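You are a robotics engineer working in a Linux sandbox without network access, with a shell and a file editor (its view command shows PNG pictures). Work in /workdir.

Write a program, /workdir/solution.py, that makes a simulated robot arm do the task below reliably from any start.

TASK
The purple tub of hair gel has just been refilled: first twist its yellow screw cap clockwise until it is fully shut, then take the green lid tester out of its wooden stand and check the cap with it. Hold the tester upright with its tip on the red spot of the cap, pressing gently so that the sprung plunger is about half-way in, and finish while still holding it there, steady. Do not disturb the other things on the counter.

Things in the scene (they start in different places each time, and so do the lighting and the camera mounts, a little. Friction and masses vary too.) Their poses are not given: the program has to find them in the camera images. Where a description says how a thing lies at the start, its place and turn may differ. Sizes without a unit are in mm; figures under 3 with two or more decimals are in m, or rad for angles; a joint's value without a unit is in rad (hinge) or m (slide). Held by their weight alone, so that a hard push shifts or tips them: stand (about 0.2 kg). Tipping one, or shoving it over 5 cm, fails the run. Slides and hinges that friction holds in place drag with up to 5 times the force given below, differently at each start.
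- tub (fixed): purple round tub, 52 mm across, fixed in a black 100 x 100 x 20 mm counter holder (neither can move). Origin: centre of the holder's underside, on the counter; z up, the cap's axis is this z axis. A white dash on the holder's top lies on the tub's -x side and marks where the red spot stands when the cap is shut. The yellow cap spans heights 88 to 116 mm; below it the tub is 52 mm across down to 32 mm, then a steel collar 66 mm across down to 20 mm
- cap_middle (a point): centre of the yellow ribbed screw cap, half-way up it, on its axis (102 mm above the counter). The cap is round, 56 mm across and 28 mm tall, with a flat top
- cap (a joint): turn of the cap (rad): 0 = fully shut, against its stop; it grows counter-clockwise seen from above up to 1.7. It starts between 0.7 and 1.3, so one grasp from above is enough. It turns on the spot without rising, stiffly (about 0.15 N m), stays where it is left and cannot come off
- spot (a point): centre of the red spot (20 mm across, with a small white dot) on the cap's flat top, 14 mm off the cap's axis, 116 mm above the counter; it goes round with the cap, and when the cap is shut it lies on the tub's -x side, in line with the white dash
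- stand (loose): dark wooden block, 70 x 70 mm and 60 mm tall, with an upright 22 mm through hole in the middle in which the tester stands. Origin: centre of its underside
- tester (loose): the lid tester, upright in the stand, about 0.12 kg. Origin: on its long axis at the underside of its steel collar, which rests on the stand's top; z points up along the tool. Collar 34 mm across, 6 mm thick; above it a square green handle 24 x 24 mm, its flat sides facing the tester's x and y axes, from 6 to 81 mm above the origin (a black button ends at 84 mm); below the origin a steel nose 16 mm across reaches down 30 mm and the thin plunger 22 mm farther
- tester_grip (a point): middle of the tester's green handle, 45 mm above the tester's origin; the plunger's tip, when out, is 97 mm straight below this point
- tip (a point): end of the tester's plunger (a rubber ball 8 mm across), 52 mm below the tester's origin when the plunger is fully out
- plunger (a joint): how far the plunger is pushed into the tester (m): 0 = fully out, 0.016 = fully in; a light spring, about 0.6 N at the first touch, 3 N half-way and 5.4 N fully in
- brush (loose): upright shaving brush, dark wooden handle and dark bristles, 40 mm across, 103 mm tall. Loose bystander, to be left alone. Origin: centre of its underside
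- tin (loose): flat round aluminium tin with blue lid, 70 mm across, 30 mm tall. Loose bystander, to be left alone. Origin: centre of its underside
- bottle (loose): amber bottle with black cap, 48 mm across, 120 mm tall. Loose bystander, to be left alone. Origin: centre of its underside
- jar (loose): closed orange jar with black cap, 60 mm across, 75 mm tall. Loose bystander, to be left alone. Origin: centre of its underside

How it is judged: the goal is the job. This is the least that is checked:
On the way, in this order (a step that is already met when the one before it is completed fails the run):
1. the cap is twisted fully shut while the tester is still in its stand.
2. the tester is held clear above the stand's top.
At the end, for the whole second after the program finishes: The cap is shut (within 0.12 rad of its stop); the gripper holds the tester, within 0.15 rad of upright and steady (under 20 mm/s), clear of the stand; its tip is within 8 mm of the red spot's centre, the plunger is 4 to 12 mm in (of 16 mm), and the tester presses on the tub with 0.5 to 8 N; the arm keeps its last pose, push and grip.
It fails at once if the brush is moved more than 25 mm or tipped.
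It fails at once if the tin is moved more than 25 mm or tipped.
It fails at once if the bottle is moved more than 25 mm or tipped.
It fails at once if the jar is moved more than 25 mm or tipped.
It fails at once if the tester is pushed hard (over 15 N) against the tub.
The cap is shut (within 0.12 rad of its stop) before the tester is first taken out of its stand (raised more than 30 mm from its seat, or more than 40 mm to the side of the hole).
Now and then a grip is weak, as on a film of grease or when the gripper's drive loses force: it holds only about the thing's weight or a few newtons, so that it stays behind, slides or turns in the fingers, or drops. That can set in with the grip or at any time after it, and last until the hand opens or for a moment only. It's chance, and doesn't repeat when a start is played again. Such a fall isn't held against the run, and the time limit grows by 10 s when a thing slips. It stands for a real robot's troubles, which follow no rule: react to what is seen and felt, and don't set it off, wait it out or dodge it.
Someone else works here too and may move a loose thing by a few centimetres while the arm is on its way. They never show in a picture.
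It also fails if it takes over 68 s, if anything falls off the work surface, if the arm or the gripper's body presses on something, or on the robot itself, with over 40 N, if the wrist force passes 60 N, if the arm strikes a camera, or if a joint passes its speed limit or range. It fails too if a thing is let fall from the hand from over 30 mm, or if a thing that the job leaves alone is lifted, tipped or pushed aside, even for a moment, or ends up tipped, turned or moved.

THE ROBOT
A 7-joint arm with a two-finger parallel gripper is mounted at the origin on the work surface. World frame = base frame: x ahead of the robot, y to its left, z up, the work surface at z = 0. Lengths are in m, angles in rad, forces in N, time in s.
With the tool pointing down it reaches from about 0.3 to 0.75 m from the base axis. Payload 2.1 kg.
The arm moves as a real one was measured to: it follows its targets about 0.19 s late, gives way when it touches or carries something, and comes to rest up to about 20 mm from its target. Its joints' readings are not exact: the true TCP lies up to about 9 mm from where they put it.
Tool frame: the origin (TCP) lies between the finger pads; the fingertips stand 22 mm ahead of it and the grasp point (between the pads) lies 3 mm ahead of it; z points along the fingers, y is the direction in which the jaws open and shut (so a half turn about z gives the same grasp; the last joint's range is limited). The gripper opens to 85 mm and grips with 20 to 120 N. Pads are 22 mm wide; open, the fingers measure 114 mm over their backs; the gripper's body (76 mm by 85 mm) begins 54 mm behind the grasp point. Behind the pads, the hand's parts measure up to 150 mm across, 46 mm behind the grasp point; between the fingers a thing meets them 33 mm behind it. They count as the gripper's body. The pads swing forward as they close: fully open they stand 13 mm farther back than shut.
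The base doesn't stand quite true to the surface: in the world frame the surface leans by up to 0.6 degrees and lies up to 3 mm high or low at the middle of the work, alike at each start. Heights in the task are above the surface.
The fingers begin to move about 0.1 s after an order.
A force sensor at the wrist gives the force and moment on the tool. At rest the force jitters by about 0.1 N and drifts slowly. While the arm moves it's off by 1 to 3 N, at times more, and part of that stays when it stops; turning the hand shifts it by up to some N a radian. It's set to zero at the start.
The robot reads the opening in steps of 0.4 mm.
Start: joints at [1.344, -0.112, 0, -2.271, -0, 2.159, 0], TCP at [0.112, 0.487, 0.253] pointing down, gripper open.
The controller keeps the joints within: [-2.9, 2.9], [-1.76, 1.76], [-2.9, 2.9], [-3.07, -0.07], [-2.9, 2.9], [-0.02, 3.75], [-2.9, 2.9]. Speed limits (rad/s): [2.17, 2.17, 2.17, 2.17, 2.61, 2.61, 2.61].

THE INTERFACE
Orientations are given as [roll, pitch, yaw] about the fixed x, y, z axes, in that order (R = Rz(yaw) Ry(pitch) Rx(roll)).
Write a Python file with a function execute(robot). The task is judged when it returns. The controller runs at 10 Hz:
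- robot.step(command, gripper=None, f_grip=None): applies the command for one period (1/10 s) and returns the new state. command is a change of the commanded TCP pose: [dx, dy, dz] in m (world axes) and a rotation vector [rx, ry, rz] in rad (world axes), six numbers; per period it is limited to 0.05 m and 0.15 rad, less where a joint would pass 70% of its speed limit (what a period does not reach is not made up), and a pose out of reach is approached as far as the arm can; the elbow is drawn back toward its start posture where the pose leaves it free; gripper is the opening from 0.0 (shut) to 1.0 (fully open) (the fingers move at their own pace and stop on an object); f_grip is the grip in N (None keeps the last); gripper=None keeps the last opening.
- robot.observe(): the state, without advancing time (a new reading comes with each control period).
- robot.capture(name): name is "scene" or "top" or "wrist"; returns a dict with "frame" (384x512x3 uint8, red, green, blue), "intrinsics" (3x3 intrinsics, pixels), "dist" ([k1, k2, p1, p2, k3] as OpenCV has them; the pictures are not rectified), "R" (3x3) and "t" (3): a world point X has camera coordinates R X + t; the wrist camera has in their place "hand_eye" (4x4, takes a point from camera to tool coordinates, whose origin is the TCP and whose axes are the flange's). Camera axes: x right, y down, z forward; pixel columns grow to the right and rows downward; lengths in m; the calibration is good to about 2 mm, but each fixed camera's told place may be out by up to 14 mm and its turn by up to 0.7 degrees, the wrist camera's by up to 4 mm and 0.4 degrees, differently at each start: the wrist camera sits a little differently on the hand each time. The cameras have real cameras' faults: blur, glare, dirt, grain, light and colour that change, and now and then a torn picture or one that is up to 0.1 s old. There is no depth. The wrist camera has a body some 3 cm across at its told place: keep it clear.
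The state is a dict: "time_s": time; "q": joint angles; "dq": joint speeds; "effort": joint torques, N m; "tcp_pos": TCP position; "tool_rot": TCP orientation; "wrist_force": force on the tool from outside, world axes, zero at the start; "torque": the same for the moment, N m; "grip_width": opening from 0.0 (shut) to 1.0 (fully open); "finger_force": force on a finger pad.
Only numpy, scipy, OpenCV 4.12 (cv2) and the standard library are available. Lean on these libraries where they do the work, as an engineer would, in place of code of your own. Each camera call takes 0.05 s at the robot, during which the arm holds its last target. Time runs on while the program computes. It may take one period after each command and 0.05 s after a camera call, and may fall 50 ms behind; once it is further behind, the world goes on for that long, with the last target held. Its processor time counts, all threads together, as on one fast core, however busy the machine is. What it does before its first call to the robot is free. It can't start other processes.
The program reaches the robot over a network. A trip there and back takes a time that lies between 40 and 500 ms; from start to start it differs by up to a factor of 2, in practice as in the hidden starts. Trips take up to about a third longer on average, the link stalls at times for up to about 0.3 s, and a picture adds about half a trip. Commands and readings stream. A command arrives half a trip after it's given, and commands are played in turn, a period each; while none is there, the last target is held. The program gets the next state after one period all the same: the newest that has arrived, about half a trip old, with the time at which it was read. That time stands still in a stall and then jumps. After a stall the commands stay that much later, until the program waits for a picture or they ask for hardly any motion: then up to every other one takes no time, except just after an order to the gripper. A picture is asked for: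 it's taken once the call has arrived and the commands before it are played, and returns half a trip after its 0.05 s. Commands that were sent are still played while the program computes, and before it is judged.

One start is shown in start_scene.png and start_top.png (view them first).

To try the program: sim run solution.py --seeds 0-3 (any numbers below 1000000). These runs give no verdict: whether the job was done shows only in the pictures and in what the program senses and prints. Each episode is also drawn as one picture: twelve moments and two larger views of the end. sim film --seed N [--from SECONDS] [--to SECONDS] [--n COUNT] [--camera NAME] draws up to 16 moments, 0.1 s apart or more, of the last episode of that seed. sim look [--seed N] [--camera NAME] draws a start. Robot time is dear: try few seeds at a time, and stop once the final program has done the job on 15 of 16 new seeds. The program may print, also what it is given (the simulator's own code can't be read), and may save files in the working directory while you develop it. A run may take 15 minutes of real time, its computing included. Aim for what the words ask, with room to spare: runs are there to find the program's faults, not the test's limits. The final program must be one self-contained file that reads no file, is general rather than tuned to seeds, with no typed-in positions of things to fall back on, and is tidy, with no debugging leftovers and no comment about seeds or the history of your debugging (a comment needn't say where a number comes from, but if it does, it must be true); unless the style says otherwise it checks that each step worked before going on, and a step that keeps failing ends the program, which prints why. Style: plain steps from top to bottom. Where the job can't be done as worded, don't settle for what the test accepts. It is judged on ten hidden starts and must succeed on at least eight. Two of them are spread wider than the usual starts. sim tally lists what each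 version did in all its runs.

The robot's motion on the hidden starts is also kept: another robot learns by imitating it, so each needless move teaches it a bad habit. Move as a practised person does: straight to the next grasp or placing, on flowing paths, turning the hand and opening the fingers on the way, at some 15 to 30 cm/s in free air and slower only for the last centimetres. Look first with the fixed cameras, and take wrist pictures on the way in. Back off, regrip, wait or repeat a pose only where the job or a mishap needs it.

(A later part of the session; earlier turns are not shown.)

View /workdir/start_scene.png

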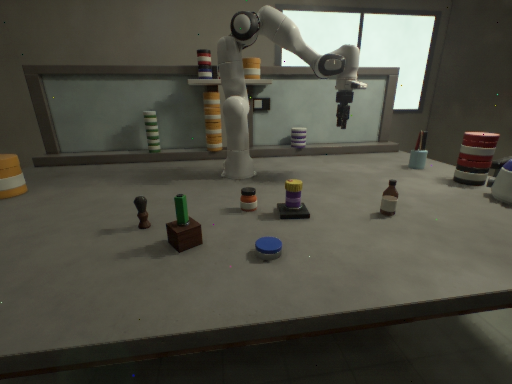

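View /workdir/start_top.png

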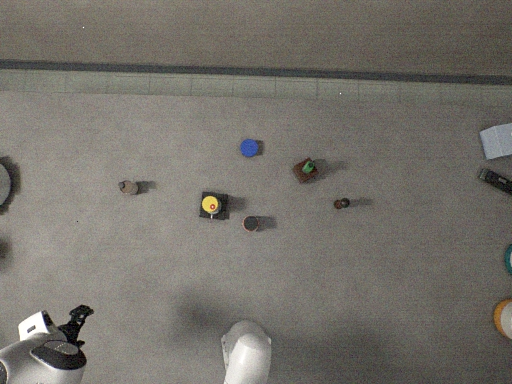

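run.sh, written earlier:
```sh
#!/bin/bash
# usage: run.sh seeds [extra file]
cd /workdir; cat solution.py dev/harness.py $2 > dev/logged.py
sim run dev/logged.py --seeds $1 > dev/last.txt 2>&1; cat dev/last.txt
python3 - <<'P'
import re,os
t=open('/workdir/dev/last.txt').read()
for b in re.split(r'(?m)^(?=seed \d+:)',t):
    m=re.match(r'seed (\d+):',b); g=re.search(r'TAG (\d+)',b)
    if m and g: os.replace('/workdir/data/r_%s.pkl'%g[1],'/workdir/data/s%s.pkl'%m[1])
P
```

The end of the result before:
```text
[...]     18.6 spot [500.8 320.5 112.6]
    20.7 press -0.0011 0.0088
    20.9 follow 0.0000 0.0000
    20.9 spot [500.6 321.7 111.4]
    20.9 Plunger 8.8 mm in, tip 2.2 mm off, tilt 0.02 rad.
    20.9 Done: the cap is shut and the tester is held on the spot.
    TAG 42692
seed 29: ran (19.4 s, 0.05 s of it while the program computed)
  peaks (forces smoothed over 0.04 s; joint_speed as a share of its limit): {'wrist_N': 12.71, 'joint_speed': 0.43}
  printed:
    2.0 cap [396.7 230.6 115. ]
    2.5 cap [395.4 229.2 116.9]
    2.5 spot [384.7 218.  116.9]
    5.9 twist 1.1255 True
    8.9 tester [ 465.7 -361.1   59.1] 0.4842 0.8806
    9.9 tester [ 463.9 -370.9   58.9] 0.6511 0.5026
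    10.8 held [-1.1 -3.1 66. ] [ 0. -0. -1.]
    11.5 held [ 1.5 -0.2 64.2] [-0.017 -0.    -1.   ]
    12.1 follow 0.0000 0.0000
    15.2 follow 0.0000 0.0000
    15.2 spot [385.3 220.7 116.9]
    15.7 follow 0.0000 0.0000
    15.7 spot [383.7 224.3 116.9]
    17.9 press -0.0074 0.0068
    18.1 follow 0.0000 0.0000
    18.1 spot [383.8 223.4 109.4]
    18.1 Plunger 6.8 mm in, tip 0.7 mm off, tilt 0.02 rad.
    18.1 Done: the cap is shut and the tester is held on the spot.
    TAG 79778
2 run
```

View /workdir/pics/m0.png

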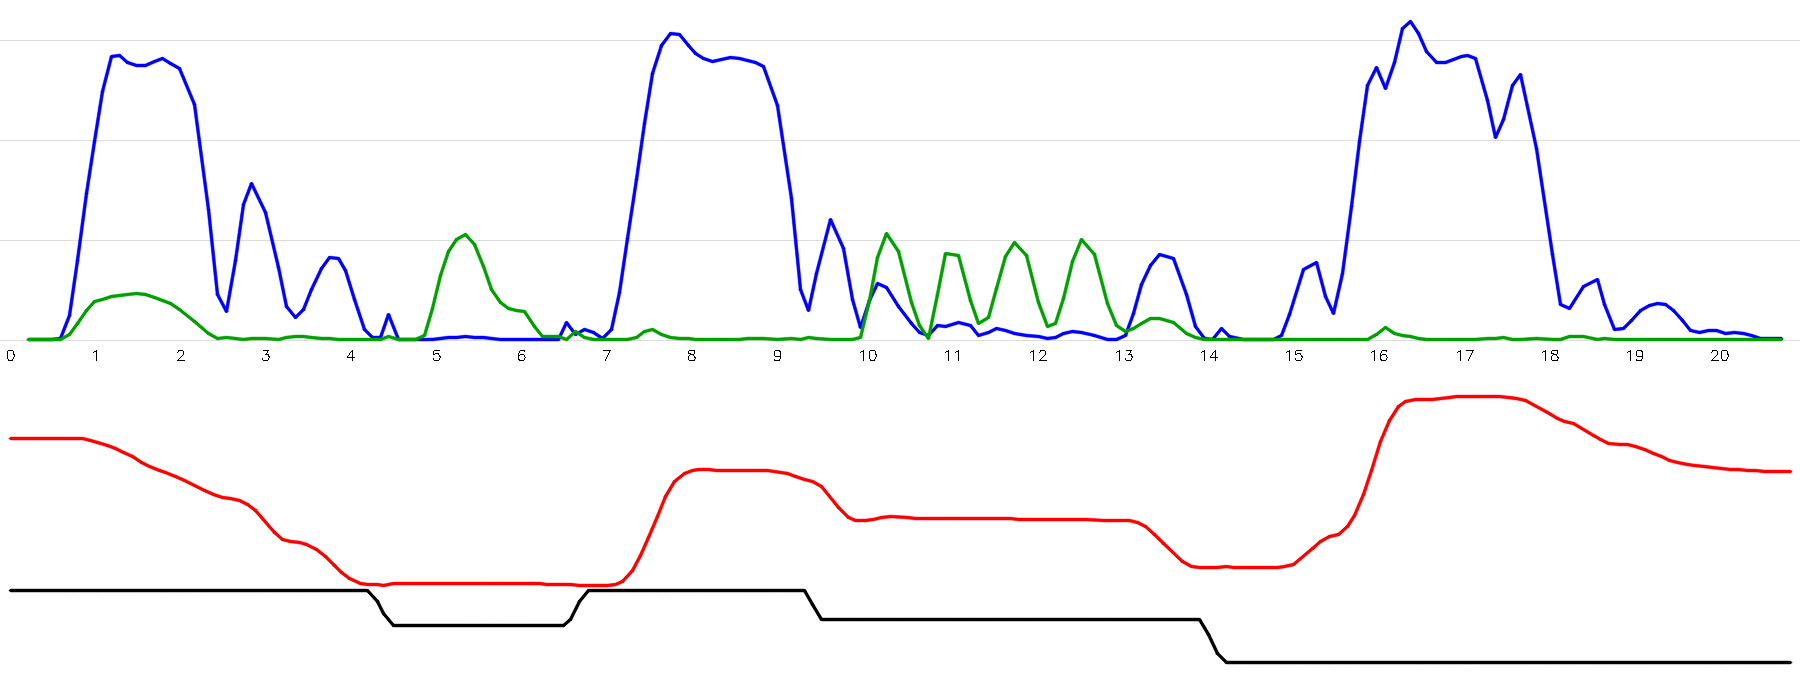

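```bash
cd /workdir && cat -n solution.py
```

```bash
cd /workdir/dev && cat z.py lib.py an3.py stress.py run.sh harness.py; python3 z.py 28 26
```

```text
     1	"""Twist the tub's cap shut, take the lid tester from its stand and press it on the red spot.
     2	
     3	The fixed cameras give rough places. The wrist camera refines them on the way in, by fitting each
     4	thing's known shape to its coloured outline. The cap's stop and the plunger's travel are felt.
     5	The steps are at the end of the file, in the order in which do_job() takes them.
     6	"""
     7	import copy
     8	from collections import deque
     9	
    10	import cv2
    11	import numpy as np
    12	from scipy.interpolate import BSpline, PchipInterpolator
    13	from scipy.optimize import least_squares
    14	from scipy.spatial.transform import Rotation, Slerp
    15	
    16	UP = np.array([0.0, 0.0, 1.0])
    17	
    18	# The things (m, rad, N).
    19	CAP_RADIUS, CAP_HEIGHT, CAP_TOP, HOLDER_TOP = 0.028, 0.028, 0.116, 0.020
    20	SPOT_RADIUS, SPOT_OFFSET = 0.010, 0.014
    21	STAND_TOP, HANDLE_WIDTH, HANDLE_MIDDLE, TIP_LENGTH = 0.060, 0.024, 0.044, 0.052
    22	LYING_HEIGHT, LYING_SLOPE = 0.014, 0.064  # a fallen tester rests on its collar and its handle's end
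    23	SPRING_PRELOAD, SPRING_RATE, HALF_WAY = 0.6, 300.0, 0.008
    24	
    25	# The arm (s, m).
    26	PERIOD, FULL_OPENING = 0.1, 0.085
    27	LAG = 0.28  # from giving an aim to reading that the hand is there
    28	PICTURE_AGE = 0.09  # how much older a picture is than the reading that comes with it
    29	SHORTFALL = 0.003  # friction stops a descending hand about this far off, toward the base
    30	
    31	# The way the job is done (m, rad, N, N m).
    32	CAP_YAW, CAP_DEPTH, CAP_GRIP = 0.8, 0.006, 70
    33	STOP_TORQUE = 1.1  # well above the stiffest cap's drag
    34	TESTER_OPENING, TESTER_GRIP, FULL_GRIP = 0.060, 60, 120
    35	GRIP_HEIGHT, HOVER_HEIGHT = 0.066, 0.116  # of the TCP above the tester's origin
    36	PICK_PITCHES = (-0.7, -0.4)  # leaning over a fallen tester, the hand need not end up level
    37	BUMP_FORCE = 10.0
    38	TRIES = 4
    39	
    40	
    41	class Failure(Exception):
    42	    """A step keeps failing, so the job ends."""
    43	
    44	
    45	class Dropped(Exception):
    46	    """The tester is no longer between the fingers."""
    47	
    48	
    49	# ---------------------------------------------------------------- geometry
    50	
    51	def wrap(angle, period=2 * np.pi):
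    52	    return (angle + period / 2) % period - period / 2
    53	
    54	
    55	def heading(vector):
    56	    return np.arctan2(vector[1], vector[0])
    57	
    58	
    59	def level(angle):
    60	    """The level unit vector with the given heading."""
    61	    return np.array([np.cos(angle), np.sin(angle), 0.0])
    62	
    63	
    64	def apart(a, b):
    65	    """Distance between two points as seen from above."""
    66	    return np.linalg.norm((a - b)[:2])
    67	
    68	
    69	def at_z(point, z):
    70	    return np.r_[point[:2], z]
    71	
    72	
    73	def ring(radius, count=48):
    74	    return radius * np.array([level(angle) for angle in np.arange(count) * 2 * np.pi / count])
    75	
    76	
    77	def around(point, radius, below=0.0, above=0.0):
    78	    """Rim points of an upright cylinder."""
    79	    return point + np.r_[ring(radius, 16) - below * UP, ring(radius, 16) + above * UP]
    80	
    81	
    82	def upright(yaw=0.0):
    83	    return Rotation.from_rotvec(yaw * UP)
    84	
    85	
    86	def pointing_down(yaw, pitch=0.0):
    87	    """The hand's orientation; pitch swings the fingers forward, toward the heading yaw."""
    88	    return Rotation.from_euler("xyz", [np.pi, -pitch, yaw])
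    89	
    90	
    91	def yaw_of(rot):
    92	    return heading(rot.apply([1, 0, 0]))
    93	
    94	
    95	CAP_SHAPE = np.r_[ring(CAP_RADIUS), ring(CAP_RADIUS) - CAP_HEIGHT * UP]
    96	SPOT_SHAPE = ring(SPOT_RADIUS)
    97	HANDLE_SHAPE = np.concatenate([  # a box with rounded edges
    98	    ring(radius, 8) + [x, y, z] for x in (-0.009, 0.009) for y in (-0.009, 0.009)
    99	    for radius, z in ((0.001, 0.006), (0.003, 0.009), (0.003, 0.078), (0.001, 0.081))])
   100	HANDLE_STRIPE = np.array(  # up the middle of the side that faces the wrist camera, and over the top
   101	    [[-0.012, 0, z] for z in np.arange(-0.009, 0.081, 0.002)] +
   102	    [[x, 0, 0.081] for x in np.arange(-0.012, -0.003, 0.001)])
   103	HAND_SHAPE = np.array([  # the partly open hand, in the tool frame
   104	    [x * np.interp(-z, [0.03, 0.05], [0.011, 0.040]),
   105	     y * np.interp(-z, [0.0, 0.045, 0.09], [0.045, 0.065, 0.043]), z]
   106	    for x in (-1, 0, 1) for y in np.linspace(-1, 1, 7) for z in np.arange(-0.2, 0.02, 0.01)])
   107	REACH = np.array([[x, y, 0.11] for x in (0.22, 0.8) for y in (-0.55, 0.55)])  # where to search
   108	
   109	# Picture directions in which an outline's extent is measured. The hand and what it holds
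   110	# hide things from the bottom of the wrist picture, which leaves their upper sides clear.
   111	ALL_SIDES = ring(1)[:, :2]
   112	UPPER_SIDES = ALL_SIDES[(ALL_SIDES[:, 1] < -0.1) & (ALL_SIDES[:, 0] > -0.75)]
   113	
   114	
   115	# ---------------------------------------------------------------- seeing
   116	
   117	def yellow(r, g, b):
   118	    return np.minimum(r, g) - b - 0.5 * np.abs(r - g)
   119	
   120	
   121	def green(r, g, b):
   122	    return g - np.maximum(r, b)
   123	
   124	
   125	def red(r, g, b):
   126	    return r - g - 0.7 * np.abs(g - b)
   127	
   128	
   129	def strength(colour, pixels):
   130	    """How strongly pixels show a colour, largely whatever their brightness."""
   131	    r, g, b = np.moveaxis(pixels, -1, 0)
   132	    return colour(r, g, b) / (np.maximum(np.maximum(r, g), b) + 50)
   133	
   134	
   135	def middle(outline):
   136	    return (outline.min(axis=0) + outline.max(axis=0)) / 2
   137	
   138	
   139	class View:
   140	    """A picture, balanced so that the counter is grey at 100, and the camera that took it."""
   141	
   142	    def __init__(self, shot, hand_pos=None, hand_rot=None):
   143	        self.matrix = np.array(shot["intrinsics"], float)
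   144	        self.dist = np.array(shot["dist"], float)
   145	        if "hand_eye" in shot:
   146	            self.hand_eye = np.array(shot["hand_eye"])
   147	            self.axes = hand_rot.as_matrix() @ self.hand_eye[:3, :3]
   148	            self.eye = hand_pos + hand_rot.apply(self.hand_eye[:3, 3])
   149	            self.faintest = 0.04  # a shape fit will weed out false patches
   150	        else:
   151	            self.axes = np.transpose(shot["R"])
   152	            self.eye = -self.axes @ shot["t"]
   153	            self.faintest = 0.07
   154	        image = shot["frame"].astype(np.float32)
   155	        image *= 100 / np.median(image[:240:4, ::4].reshape(-1, 3), axis=0).clip(1)
   156	        grain = np.abs(image[:240:4, 2::4] - image[:240:4, ::4]).clip(0, 30).mean()
   157	        self.image = cv2.GaussianBlur(image, (0, 0), np.interp(grain, [3, 10], [0.7, 1.5]))
   158	
   159	    def in_hand(self):
   160	        """The same wrist picture, placed in the tool frame."""
   161	        view = copy.copy(self)
   162	        view.axes, view.eye = self.hand_eye[:3, :3], self.hand_eye[:3, 3]
   163	        return view
   164	
   165	    def project(self, points):
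   166	        local = (np.reshape(points, (-1, 3)) - self.eye) @ self.axes
   167	        return cv2.projectPoints(local, np.zeros(3), np.zeros(3), self.matrix, self.dist)[0][:, 0]
   168	
   169	    def point_at(self, pixel, height):
   170	        """The point at the given height that a pixel shows."""
   171	        flat = cv2.undistortPoints(np.reshape(pixel, (1, 1, 2)), self.matrix, self.dist)
   172	        ray = self.axes @ np.append(flat, 1)
   173	        return self.eye + ray * (height - self.eye[2]) / ray[2]
   174	
   175	    def sample(self, points):
   176	        """The picture's colours at a two-dimensional array of points."""
   177	        pixels = self.project(points).astype(np.float32).reshape(*points.shape[:2], 2)
   178	        return cv2.remap(self.image, pixels, None, cv2.INTER_LINEAR)
   179	
   180	    def outline(self, colour, region, gap=1):
   181	        """Convex outline of the strongest patch of a colour in a region's picture, or None.
   182	
   183	        Pieces less than gap pixels apart count as one patch.
   184	        """
   185	        inside = np.zeros(self.image.shape[:2], np.uint8)
   186	        corners = self.project(region).clip(-2000, 2000).astype(np.int32)
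   187	        cv2.fillConvexPoly(inside, cv2.convexHull(corners), 1)
   188	        x, y, w, h = cv2.boundingRect(inside)
   189	        if min(w, h) < 4:
   190	            return None
   191	        score = strength(colour, self.image[y:y + h, x:x + w]) * inside[y:y + h, x:x + w]
   192	        smooth = cv2.GaussianBlur(score, (0, 0), 1.0)
   193	        if smooth.max() < self.faintest:
   194	            return None
   195	        coloured = np.uint8(smooth > smooth.max() / 3)
   196	        labels = cv2.connectedComponents(cv2.dilate(coloured, np.ones((gap, gap))))[1] * coloured
   197	        patch = labels == 1 + np.bincount(labels.ravel(), smooth.ravel() ** 2)[1:].argmax()
   198	        if patch.sum() < 15:
   199	            return None
   200	        half = np.percentile(score[patch], 65) / 2
   201	        score *= cv2.dilate(np.uint8(patch), np.ones((5, 5)))
   202	        fine = cv2.findNonZero(np.uint8(cv2.resize(score, None, fx=4, fy=4) > half))
   203	        return (cv2.convexHull(fine)[:, 0] + 0.5) / 4 - 0.5 + [x, y]
   204	
   205	    def fit(self, outline, shape, pos, rot, doubt, sides=ALL_SIDES):
   206	        """Move a convex shape until its picture has the outline's extent on each side.
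   207	
   208	        doubt says how far x, y, z and yaw may be out. Returns the pose and the misfit in pixels.
   209	        """
   210	        extent = (outline @ sides.T).max(axis=0)
   211	
   212	        def pose(change):
   213	            x, y, z, yaw = change * doubt
   214	            return pos + [x, y, z], upright(yaw) * rot
   215	
   216	        def misfit(change):
   217	            place, turn = pose(change)
   218	            return (self.project(place + turn.apply(shape)) @ sides.T).max(axis=0) - extent
   219	
   220	        best = least_squares(lambda change: np.r_[np.arcsinh(2 * misfit(change)) / 2, change],
   221	                             np.zeros(4), method="lm", xtol=1e-3, ftol=1e-3, max_nfev=100).x
   222	        return *pose(best), np.abs(misfit(best)).mean()
   223	
   224	
   225	def locate(views, colour, region, height):
   226	    """Rough place of a coloured thing of known height, or None.
   227	
   228	    Where the views disagree, the larger patch is believed.
   229	    """
   230	    outlines = [(view, view.outline(colour, region)) for view in views]
   231	    seen = [(view, outline) for view, outline in outlines if outline is not None]
   232	    seen.sort(key=lambda pair: -cv2.contourArea(np.float32(pair[1])))
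   233	
   234	    def misfit(point):
   235	        return np.r_[np.ravel([view.project(point)[0] - middle(outline) for view, outline in seen]),
   236	                     1000 * (point[2] - height)]
   237	
   238	    while seen:
   239	        best = least_squares(misfit, seen[0][0].point_at(middle(seen[0][1]), height))
   240	        if np.abs(best.fun).max() < 15:
   241	            return best.x
   242	        seen.pop()
   243	    return None
   244	
   245	
   246	def is_clear(views, points, cap):
   247	    """True if each point looks like bare counter in some view. The cap's known place trues the views."""
   248	    taken = np.ones(len(points), bool)
   249	    for view in views:
   250	        counter = cv2.medianBlur(np.uint8(view.image.clip(0, 255)), 61)
   251	        thing = np.abs(view.image - counter).max(axis=2) > 0.35 * counter.max(axis=2)
   252	        thing = cv2.morphologyEx(np.uint8(thing), cv2.MORPH_CLOSE, np.ones((7, 7)))
   253	        pixels, outline = view.project(points), view.outline(yellow, REACH)
   254	        if outline is not None:
   255	            pixels += middle(outline) - view.project(cap - CAP_HEIGHT / 2 * UP)
   256	        taken &= cv2.remap(thing, np.float32(pixels[None]), None, cv2.INTER_NEAREST)[0] > 0
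   257	    return not taken.any()
   258	
   259	
   260	def see_cap(view, guess):
   261	    """Centre of the cap's top, or None."""
   262	    outline = view.outline(yellow, around(guess, 0.10, CAP_HEIGHT))
   263	    if outline is None:
   264	        return None
   265	    start = view.point_at(middle(outline), CAP_TOP - 0.01) + 0.01 * UP
   266	    cap, _, misfit = view.fit(outline, CAP_SHAPE, start, upright(), [0.02, 0.02, 0.003, 0])
   267	    return cap if misfit < 2.0 else None
   268	
   269	
   270	def see_spot(view, cap, sides=ALL_SIDES):
   271	    """Centre of the red spot, or None."""
   272	    outline = view.outline(red, around(cap, CAP_RADIUS + 0.012))
   273	    if outline is None:
   274	        return None
   275	    start = view.point_at(middle(outline), cap[2])
   276	    spot, _, misfit = view.fit(outline, SPOT_SHAPE, start, upright(), [0.01, 0.01, 0, 0], sides)
   277	    return spot if misfit < 1.5 else None
   278	
   279	
   280	def see_dash(view, cap):
   281	    """Heading from the tub's axis to the white dash, or None."""
   282	    spokes = ring(1, 180)
   283	    radii = np.linspace(0.039, 0.046, 4)[:, None, None]
   284	    light = view.sample(cap - (CAP_TOP - HOLDER_TOP) * UP + radii * spokes).mean(axis=2)
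   285	    beside = np.maximum(np.roll(light, 5, axis=1), np.roll(light, -5, axis=1))
   286	    ridge = np.median(light - beside, axis=0)
   287	    ridge = (np.roll(ridge, -1) + ridge + np.roll(ridge, 1)) / 3
   288	    behind_tub = np.abs(wrap(heading(spokes.T) - heading(view.eye - cap))) > 1.9
   289	    ridge[behind_tub] = 0
   290	    return heading(spokes[ridge.argmax()]) if ridge.max() > 15 else None
   291	
   292	
   293	def see_tester(view, guess):
   294	    """Origin, yaw and misfit in pixels of the tester standing in its stand, or None."""
   295	    outline = view.outline(green, around(guess, 0.11, 0, 0.085), gap=11)  # the button splits it
   296	    if outline is None:
   297	        return None
   298	    start = view.point_at(middle(outline), guess[2] + 0.055) - 0.055 * UP
   299	    widths = np.ptp(outline @ ALL_SIDES.T, axis=0)
   300	
   301	    def mismatch(yaw):
   302	        pixels = view.project(start + upright(yaw).apply(HANDLE_SHAPE))
   303	        return np.std(np.ptp(pixels @ ALL_SIDES.T, axis=0) - widths)
   304	
   305	    rot = upright(min(np.arange(0, np.pi / 2, 0.1), key=mismatch))
   306	    pos, rot, misfit = view.fit(outline, HANDLE_SHAPE, start, rot, [0.02, 0.02, 0.002, 0.3])
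   307	    return (pos, yaw_of(rot), misfit) if misfit < 5.0 else None
   308	
   309	
   310	def see_fallen(view, guess):
   311	    """Origin and axis of the tester lying with its handle's middle near a point, or None."""
   312	    outline = view.outline(green, around(guess, 0.10, 0, 0.02))
< truncated lines 313-574 >
...ut_spot
   575	        print("The cap's stop was not felt: looking again.")
   576	        arm.glide([cap + 0.05 * UP], speed=0.15)
   577	        arm.wait(2)
   578	    raise Failure("the cap does not shut")
   579	
   580	
   581	# ---------------------------------------------------------------- step 3: take the tester
   582	
   583	def square_to(arm, side):
   584	    """The yaw nearest the hand's that sets the pads on the handle's flat sides."""
   585	    return arm.yaw + wrap(side - arm.yaw, np.pi / 2)
   586	
   587	
   588	def go_over_stand(arm, tester):
   589	    """Move from the cap to just above the tester; returns its origin as seen on the way."""
   590	    arm.sweep_toward(tester + HOVER_HEIGHT * UP, via=[at_z(arm.aim, tester[2] + 0.17)])
   591	    seen, side, _ = see_tester(arm.look(), tester) or (tester, arm.yaw, None)
   592	    tester = at_z(seen, tester[2])
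   593	    arm.opening = TESTER_OPENING
   594	    arm.sink_to(tester + HOVER_HEIGHT * UP, square_to(arm, side))
   595	    return tester
   596	
   597	
   598	def reach_tester(arm, guess):
   599	    """From above the stand, bring the open fingers down around the handle; returns its origin."""
   600	    doubted = None
   601	    for attempt in range(2 * TRIES):
   602	        seen = see_tester(arm.look(), guess) or see_tester(arm.look(), guess)
   603	        if seen is None:  # it may have been moved behind a finger
   604	            arm.glide([guess + (HOVER_HEIGHT + 0.07) * UP], speed=0.15)
   605	            continue
   606	        tester, side, misfit = seen
   607	        guess, yaw = at_z(tester, guess[2]), square_to(arm, side)
   608	        if misfit > 2.0 + attempt / 2 or apart(tester, arm.aim) > 0.015 or abs(yaw - arm.yaw) > 0.35:
   609	            arm.glide([guess + HOVER_HEIGHT * UP], yaw, speed=0.12)
   610	            continue
   611	        path = [tester + (GRIP_HEIGHT + 0.03) * UP, tester + GRIP_HEIGHT * UP]
   612	        if arm.glide(path, yaw, speed=0.08, until=arm.bumped):
   613	            pos = see_handle(arm.look(), GRIP_HEIGHT * UP, 0.0, 0.02)
   614	            confirmed = doubted is not None and apart(tester, doubted) < 0.005
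   615	            if confirmed or (pos is not None and np.hypot(*pos[:2]) < 0.014):
   616	                arm.settle()
   617	                return tester
   618	        print("The handle does not seem to be between the fingers: looking again.")
   619	        doubted = tester
   620	        arm.glide([at_z(arm.aim, guess[2] + HOVER_HEIGHT + 0.02)], speed=0.15)
   621	        arm.wait(2)
   622	    raise Failure("the fingers do not get around the tester's handle")
   623	
   624	
   625	def on_handle(arm):
   626	    return abs(arm.width - HANDLE_WIDTH) < 0.004
   627	
   628	
   629	def grip_is_weak(arm):
   630	    return arm.pinch < TESTER_GRIP / 2
   631	
   632	
   633	def take_hold(arm, origin, axis):
   634	    """Grip the handle of a tester with the given origin and axis; returns the Hold, or None."""
   635	    arm.close(TESTER_GRIP)
   636	    if not on_handle(arm):
   637	        return None
   638	    x, _, z = arm.rot.inv().apply(axis)
   639	    guess, lean = arm.rot.inv().apply(origin - arm.pos), np.arctan2(x, -z)
   640	    view = arm.look()
   641	    pos = see_handle(view, guess, lean, 0.005)
   642	    if pos is None or np.any(np.abs(pos - guess)[:2] > [0.006, 0.010]):  # glare on its lower end
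   643	        pos = guess * [1, 0, 1]
   644	    return None if grip_is_weak(arm) else Hold(view, pos, lean)
   645	
   646	
   647	def draw_tester(arm, guess):
   648	    """Grip the tester and start drawing it out, with a new grip if it slips; returns the Hold."""
   649	    tester = reach_tester(arm, guess)
   650	    for _ in range(TRIES):
   651	        seat = arm.aim
   652	        hold = take_hold(arm, tester, UP)
   653	        if hold is not None:
   654	            arm.glide([seat + 0.038 * UP], speed=0.08, end_speed=0.08, until=lambda: grip_is_weak(arm))
   655	            slide, turn = hold.follow(arm.look()) or hold.follow(arm.look()) or (0.0, np.inf)
   656	            if abs(slide) < 0.003 and abs(turn) < 0.05 and not grip_is_weak(arm):
   657	                return hold
   658	            arm.glide([seat + max(slide, 0) * UP], speed=0.06, until=arm.bumped)
   659	        print("The grip on the tester is not sound: gripping anew.")
   660	        if on_handle(arm):
   661	            arm.release(HANDLE_WIDTH + 0.02)
   662	            arm.glide([seat], speed=0.08)
   663	            arm.settle()
   664	        else:
   665	            arm.release(TESTER_OPENING)
   666	            arm.glide([tester + (HOVER_HEIGHT + 0.02) * UP], speed=0.15)
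   667	            arm.wait(2)
   668	            tester = reach_tester(arm, at_z(tester, guess[2]))
   669	    raise Failure("the tester does not stay in the fingers")
   670	
   671	
   672	# ---------------------------------------------------------------- step 4: carry it over the spot
   673	
   674	def mind_grip(arm):
   675	    """Squeeze harder if the pinch fades; raise Dropped if the fingers have shut on nothing."""
   676	    if arm.width < HANDLE_WIDTH - 0.008:
   677	        raise Dropped
   678	    if grip_is_weak(arm):
   679	        arm.grip = FULL_GRIP
   680	
   681	
   682	def carry(arm, hold, cap, spot):
   683	    """Carry the tester up, over everything on the counter, and down to just above the spot."""
   684	    def tip_above(height):
   685	        return spot + height * UP - pointing_down(yaw, hold.lean).apply(hold.tip())
   686	
   687	    def follow(view):
   688	        mind_grip(arm)
   689	        return hold.follow(view)
   690	
   691	    yaw = arm.yaw
   692	    if abs(hold.lean) > 0.3:  # a leaning hand has most room in its joints when it points sideways
   693	        yaw = heading(spot) + np.copysign(1.3, arm.yaw - heading(arm.aim))
   694	    cruise = tip_above(0.07)
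   695	    rise = [at_z(arm.aim, max(arm.aim[2], height)) for height in (cruise[2] - 0.08, cruise[2])]
   696	    arm.glide([*rise, cruise, tip_above(0.045)], yaw, hold.lean, end_speed=0.08,
   697	              until=lambda: mind_grip(arm))
   698	    _, view = arm.find(follow, "the held tester")
   699	    seen = see_spot(view, cap, UPPER_SIDES)
   700	    spot = spot if seen is None else seen
   701	    arm.glide([tip_above(0.035), tip_above(0.02)], yaw, hold.lean, speed=0.08, end_speed=0.04,
   702	              until=lambda: mind_grip(arm))
   703	
   704	
   705	# ---------------------------------------------------------------- step 5: press it on the spot
   706	
   707	def sight(arm, hold, cap):
   708	    """Update the hold and find the spot in one and the same picture; returns the spot and the view."""
   709	    def see(view):
   710	        mind_grip(arm)
   711	        return None if hold.follow(view) is None else see_spot(view, cap, UPPER_SIDES)
   712	
   713	    return arm.find(see, "the held tester and the red spot")
   714	
   715	
   716	def spring_fit(felt):
   717	    """From (tip height, force) pairs: the height of first touch and the force read in free air."""
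   718	    heights, forces = np.transpose(felt)
   719	    touches = np.arange(-0.025, 0.02, 0.0005)
   720	    depths = touches[:, None] - heights
   721	    rest = forces - np.where(depths > 0, SPRING_PRELOAD + SPRING_RATE * depths, 0)
   722	    zeros = np.median(rest, axis=1)
   723	    cost = np.log1p(((rest - zeros[:, None]) / 0.4) ** 2).sum(axis=1) + (touches / 0.008) ** 2
   724	    return touches[cost.argmin()], zeros[cost.argmin()]
   725	
   726	
   727	def press(arm, hold, cap):
   728	    """Lower the tip on the spot until the plunger is felt to rest half-way in.
   729	
   730	    Returns how much higher the cap was felt than expected and the plunger's travel, or None.
   731	    """
   732	    spot, view = sight(arm, hold, cap)
   733	    slant = (view.eye - spot) / (view.eye - spot)[2] - UP
   734	    height = (arm.aim + arm.rot.apply(hold.tip()) - spot)[2]
   735	    felt, touch, zero, depth = [], 0.0, arm.force[2], 0.0
   736	    for _ in range(60):
   737	        if depth < 0.002:  # a cap lower than it seemed has its spot farther along the line of sight
   738	            target, gain = spot + min(touch, 0) * slant, np.array([0.15, 0.15, 0.15])
   739	        else:  # the rubber tip does not slide, so there is no steering it sideways
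   740	            gain = np.array([0, 0, 0.15])
   741	        stride = PERIOD * (0.03 if height > touch + 0.003 else 0.022) * arm.fresh
   742	        height += np.clip(touch - HALF_WAY - 0.0007 - height, -stride, stride)
   743	        arm.step(target + height * UP - arm.rot.apply(hold.tip()), gain=gain * (len(felt) > 2))
   744	        mind_grip(arm)
   745	        if not arm.fresh:
   746	            continue
   747	        felt.append(((arm.pos + arm.rot.apply(hold.tip()) - spot)[2], arm.force[2]))
   748	        heights, forces = np.transpose(felt[-4:])
   749	        if depth < 0.005:
   750	            touch, zero = spring_fit(felt)
   751	        else:  # from the latest readings only, in case the tester slides in the fingers
   752	            touch = np.mean(heights + (forces - zero - SPRING_PRELOAD) / SPRING_RATE)
   753	        depth = touch - heights[-1]
   754	        if forces[-1] - zero > 7 or height < -0.035:
   755	            break
   756	        if abs(depth - HALF_WAY) < 0.0012 and np.ptp(heights) < 0.0008:
   757	            return touch, depth
   758	    return None
   759	
   760	
   761	def check_cap(arm, hold, cap):
   762	    """Press the tester on the spot, and lift it for another go if it is not well placed."""
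   763	    for _ in range(TRIES):
   764	        pressed = press(arm, hold, cap)
   765	        if pressed is not None:
   766	            touch, depth = pressed
   767	            cap = cap + touch * UP
   768	            spot, _ = sight(arm, hold, cap)
   769	            miss = apart(arm.pos + arm.rot.apply(hold.tip()), spot)
   770	            tilt = np.arcsin(apart(arm.rot.apply(hold.axis()), UP))
   771	            print(f"Plunger {1000 * depth:.1f} mm in, tip {1000 * miss:.1f} mm off, tilt {tilt:.2f} rad.")
   772	            if miss < 0.005 and tilt < 0.08:
   773	                return
   774	        print("The tester is not well placed: pressing anew.")
   775	        arm.glide([arm.aim + 0.035 * UP], pitch=hold.lean, speed=0.08, until=lambda: mind_grip(arm))
   776	        arm.wait(3)
   777	    raise Failure("the tester does not come to rest on the spot")
   778	
   779	
   780	# ---------------------------------------------------------------- after a drop: take it again
   781	
   782	def pick_from_counter(arm, handle, start_views, cap):
   783	    """Pick up the fallen tester with the hand leaning over its handle; returns the Hold."""
   784	    def grasp_point():
   785	        return origin + 0.055 * axis + 0.013 * UP
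   786	
   787	    arm.glide([at_z(handle, arm.aim[2]), at_z(handle, 0.2)])
   788	    (origin, axis), _ = arm.find(lambda view: see_fallen(view, handle), "the fallen tester")
   789	    yaw = heading(handle) + wrap(heading(axis) - heading(handle))
   790	    for pitch in PICK_PITCHES:
   791	        hand = grasp_point() + pointing_down(yaw, pitch).apply(HAND_SHAPE)
   792	        if is_clear(start_views, hand[hand[:, 2] < 0.125], cap):
   793	            break
   794	    else:
   795	        raise Failure("the fallen tester lies too close to other things to be picked up")
   796	    back = pointing_down(yaw, pitch).apply(-UP)
   797	    arm.glide([at_z(grasp_point() + 0.1 * back, 0.18)], yaw, pitch)
   798	    for _ in range(TRIES):
   799	        arm.glide([grasp_point() + 0.07 * back], speed=0.15)
   800	        arm.settle()
   801	        if np.linalg.norm(arm.askew()) > 0.15 or np.linalg.norm(arm.aim - arm.pos) > 0.015:
   802	            raise Failure("the fallen tester lies out of the hand's reach")
   803	        (origin, seen_axis), _ = arm.find(lambda view: see_fallen(view, handle), "the fallen tester")
   804	        if seen_axis @ axis < 0.9:
   805	            raise Failure("it is not clear which way the fallen tester lies")
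   806	        axis, yaw = seen_axis, yaw + wrap(heading(seen_axis) - yaw)
   807	        arm.glide([grasp_point() + 0.04 * back, grasp_point()], yaw, speed=0.06, until=arm.bumped)
   808	        arm.settle()
   809	        hold = take_hold(arm, origin, axis)
   810	        if hold is not None:
   811	            arm.glide([at_z(arm.aim, 0.15)], end_speed=0.2, until=lambda: mind_grip(arm))
   812	            return hold
   813	        arm.release(TESTER_OPENING)
   814	    raise Failure("the fallen tester does not stay in the fingers")
   815	
   816	
   817	def take_again(arm, stand, start_views, cap):
   818	    """Find the dropped tester, back in its stand or on the counter, and take it; returns the Hold."""
   819	    over_stand = apart(arm.pos, stand) < 0.08
   820	    arm.opening = TESTER_OPENING
   821	    arm.glide([at_z(stand if over_stand else arm.aim, max(arm.aim[2], 0.23))], pitch=0.0)
   822	    arm.wait(6)  # for the tester to come to rest
   823	    view = arm.look()
   824	    seen = see_tester(view, stand) if over_stand else None
   825	    if seen is not None and seen[2] < 1.5 and apart(seen[0], stand) < 0.04:
   826	        arm.sink_to(at_z(seen[0], stand[2] + HOVER_HEIGHT), square_to(arm, seen[1]))
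   827	        return draw_tester(arm, stand)
   828	    views = [view, View(arm.robot.capture("top")), View(arm.robot.capture("scene"))]
   829	    height = cap[2] - CAP_TOP + LYING_HEIGHT
   830	    handle = locate(views, green, around(at_z(arm.pos, 0), 0.35, 0, 0.02), height)
   831	    if handle is None:
   832	        raise Failure("the dropped tester is not to be seen")
   833	    return pick_from_counter(arm, at_z(handle, height), start_views, cap)
   834	
   835	
   836	# ---------------------------------------------------------------- the job
   837	
   838	def do_job(robot):
   839	    arm = Arm(robot)
   840	    views, cap, tester = survey(robot)
   841	    cap, spot = shut_cap(arm, cap)
   842	    tester = go_over_stand(arm, at_z(tester, cap[2] - CAP_TOP + STAND_TOP))
   843	    hold = draw_tester(arm, tester)
   844	    stand = at_z(arm.aim, tester[2])
   845	    for drops in range(TRIES):
   846	        try:
   847	            if drops:
   848	                hold = take_again(arm, stand, views, cap)
   849	            carry(arm, hold, cap, spot)
   850	            check_cap(arm, hold, cap)
   851	            return
   852	        except Dropped:
   853	            print("The tester slipped out of the fingers.")
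   854	    raise Failure("the tester keeps slipping out")
   855	
   856	
   857	def execute(robot):
   858	    try:
   859	        do_job(robot)
   860	        print("Done: the cap is shut and the tester is held on the spot.")
   861	    except Failure as failure:
   862	        print(f"Stopped: {failure}.")
```

```text
from lib import *
import re
ims=[]
for seed in sys.argv[1:]:
  log,vs=load(seed)
  for v in vs:
    if v.says and v.says[0].startswith('tester [') and len(ims)<12:
        p=np.array(re.findall(r'\[([^\]]*)\]',v.says[0])[0].split(),float)/1000
        c=v.project(p+[0,0,.05])[0].astype(int)
        im,draw=zoom(v,c[0]-30,c[1]-30,60,60,5)
        draw(v.outline(S.green,S.around(p,0.11,0,0.085)),(255,0,255))
        sc=cv2.applyColorMap(cv2.resize(np.clip(S.strength(S.green,v.image[c[1]-30:c[1]+30,c[0]-30:c[0]+30])*800+40,0,255).astype(np.uint8),None,fx=5,fy=5),cv2.COLORMAP_TURBO)
        ims.append(np.vstack([im,sc]))
while len(ims)%6: ims.append(0*ims[0])
cv2.imwrite('/workdir/pics/m0.png',np.vstack([np.hstack(ims[i:i+6]) for i in range(0,len(ims),6)]))
import sys,pickle,numpy as np,cv2
sys.path.insert(0,'/workdir')
import solution as S
from scipy.spatial.transform import Rotation as Ro
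def load(seed):
    log=pickle.load(open(f'/workdir/data/s{seed}.pkl','rb')); out=[]; last=None
    for i,e in enumerate(log):
        if e[0] in('obs','step'): last=e[-1]
        if e[0]=='cap' and e[1]=='wrist' and i+1<len(log):
            a,b=last,log[i+1][1]
            v=S.View(e[2],(a['tcp_pos']+b['tcp_pos'])/2,Ro.from_euler('xyz',[a['tool_rot'],b['tool_rot']]).mean()); v.raw=e[2]['frame']; v.state=b
            v.says=[]
            for x in log[i+2:]:
                if x[0]!='say': break
                v.says.append(x[1])
            out.append(v)
    return log,out
def zoom(v,x0,y0,w,h,k):
    im=cv2.resize(v.raw[y0:y0+h,x0:x0+w,::-1],None,fx=k,fy=k,interpolation=cv2.INTER_CUBIC)
    def draw(px,col,closed=True):
        cv2.polylines(im,[np.round(((np.array(px)-[x0,y0]+0.5)*k-0.5)*16).astype(np.int32)],closed,col,1,cv2.LINE_AA,4)
    return im,draw
from lib import *
import re, v4
for seed in range(2,28):
    log,vs=load(seed); o=[]
    for v in vs:
        if v.says and v.says[0].startswith('tester ['):
            p=np.array(re.findall(r'\[([^\]]*)\]',v.says[0])[0].split(),float)/1000; p[2]=0.06
            w=v4.View.__new__(v4.View); w.__dict__=dict(v.__dict__); w.outline_=w.outline
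            old=lambda c,r,gap=1,w=w: v4.View.outline(w,c,r)
            a=v4.see_tester(w,p); b=S.see_tester(v,p)
            o.append('%.1f>%.1f y%.2f>%.2f d%.1f'%(a[2],b[2],a[1]%(np.pi/2),b[1]%(np.pi/2),1000*S.apart(a[0],b[0])))
    print(seed,' | '.join(o))
from lib import *
import re, collections
rng=np.random.default_rng(0)
def degr(v,mode):
    f=v.raw.astype(np.float32)
    if mode=='grain': f=f+cv2.GaussianBlur(rng.normal(0,14,f.shape).astype(np.float32),(0,0),0.5)
    if mode=='glare':
        y,x=np.mgrid[:384,:512]; f=f+110*np.exp(-((x-250)**2+(y-200)**2)/2/110**2)[...,None]
    if mode=='dark': f=f*0.4+rng.normal(0,2.5,f.shape)
    if mode=='blur': f=cv2.GaussianBlur(f,(0,0),1.6)
    w=S.View(dict(frame=f.clip(0,255).astype(np.uint8),intrinsics=v.matrix,dist=v.dist,hand_eye=v.hand_eye),np.zeros(3),Ro.identity()); w.axes,w.eye=v.axes,v.eye; return w
res=collections.defaultdict(list)
for seed in [22,23,24,25,26,27,18,19,20,21]+list(range(6,18)):
    log,vs=load(seed); hold={}
    for v in vs:
        for s in v.says:
            k=s.split()[0]; m=re.findall(r'\[([^\]]*)\]',s)
            if k not in('cap','tester','spot','held') or not m: continue
            p=np.array(m[0].split(),float)/1000; inh=v.state['finger_force']>30
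            if k=='held':
                ax=np.array(m[1].split(),float); lean=np.arctan2(ax[0],-ax[2])
                if lean>0.3: continue
            f={'cap':lambda w:S.see_cap(w,p),'tester':lambda w:(lambda r:None if r is None or r[2]>2 else r[0])(S.see_tester(w,np.r_[p[:2],.06])),
               'spot':lambda w:S.see_spot(w,p,S.UPPER_SIDES if inh else S.ALL_SIDES),'held':lambda w:S.see_handle(w,p,lean,0.005)}[k]
            a=f(v)
            for mode in('none','grain','glare','dark'):
                w=degr(v,mode); b=f(w)
                if a is not None: res[k,mode].append(np.nan if b is None else 1000*np.linalg.norm(a-b))
                if k=='cap':
                    d0,d1=S.see_dash(v,p),S.see_dash(w,p)
                    if d0 is not None: res['dash',mode].append(np.nan if d1 is None else 100*abs(S.wrap(d0-d1)))
                if k=='held' and inh and mode not in hold: hold[mode]=S.Hold(w,p,lean)
                elif k=='spot' and inh and mode in hold and v.state['tool_rot'][1]**2<.1:
                    h=S.copy.copy(hold[mode]); t=h.tip(); r=h.follow(w); res['follow',mode].append(np.nan if r is None else 1000*S.apart(t,h.tip()))
for k in sorted(res):
    r=np.array(res[k]); print(k,'n',len(r),'none',np.isnan(r).sum(),'median %.1f p95 %.1f max %.1f'%(np.nanmedian(r),np.nanpercentile(r,95),np.nanmax(r)))
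#!/bin/bash
# usage: run.sh seeds [extra file]
cd /workdir; cat solution.py dev/harness.py $2 > dev/logged.py
sim run dev/logged.py --seeds $1 > dev/last.txt 2>&1; cat dev/last.txt
python3 - <<'P'
import re,os
t=open('/workdir/dev/last.txt').read()
for b in re.split(r'(?m)^(?=seed \d+:)',t):
    m=re.match(r'seed (\d+):',b); g=re.search(r'TAG (\d+)',b)
    if m and g: os.replace('/workdir/data/r_%s.pkl'%g[1],'/workdir/data/s%s.pkl'%m[1])
P


import pickle as _pk, time as _tm, builtins as _bi
_execute = execute
class _Rec:
    def __init__(s, r): s.r=r; s.log=[]; s.n=0
    def step(s,c,g=None,f=None):
        st=s.r.step(c,g,f); s.log.append(('step',np.array(c),g,f,st)); s.t=st['time_s']; return st
    def observe(s):
        st=s.r.observe(); s.log.append(('obs',st)); s.t=st['time_s']; return st
    def capture(s,n):
        c=s.r.capture(n); s.log.append(('cap',n,c)); return c
def execute(robot):
    global print
    r=_Rec(robot); r.t=0
    def print(*a):
        r.log.append(('say',' '.join(map(str,a)))); _bi.print('%.1f'%r.t,*a)
    try: _execute(r)
    finally:
        tag='%05d'%(abs(sum(next(e for e in r.log if e[0]=='cap')[2]['t'])*1e7)%1e5)
        _bi.print('TAG',tag)
        _pk.dump(r.log,open('/workdir/data/r_%s.pkl'%tag,'wb'))

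def _fmt(r):
    if isinstance(r,tuple): return ' '.join(map(_fmt,r))
    if isinstance(r,np.ndarray): return str(np.round(r*1000,1))
    if isinstance(r,(float,np.floating)): return '%.4f'%r
    return str(r)
def _trace(f,name):
    def g(*a,**k):
        r=f(*a,**k)
        if name=='held' and r is not None: print(name,_fmt(r),np.round(pointing_down(0,a[2]).apply(UP),3))
        elif name=='twist': print(name,_fmt(a[1]),r)
        else: print(name,_fmt(r))
        return r
    return g
for _n,_k in dict(locate='locate',see_cap='cap',see_spot='spot',see_tester='tester',see_fallen='fallen',see_handle='held',twist='twist',press='press',is_clear='clear').items():
    globals()[_n]=_trace(globals()[_n],_k)
Hold.follow=_trace(Hold.follow,'follow')
```

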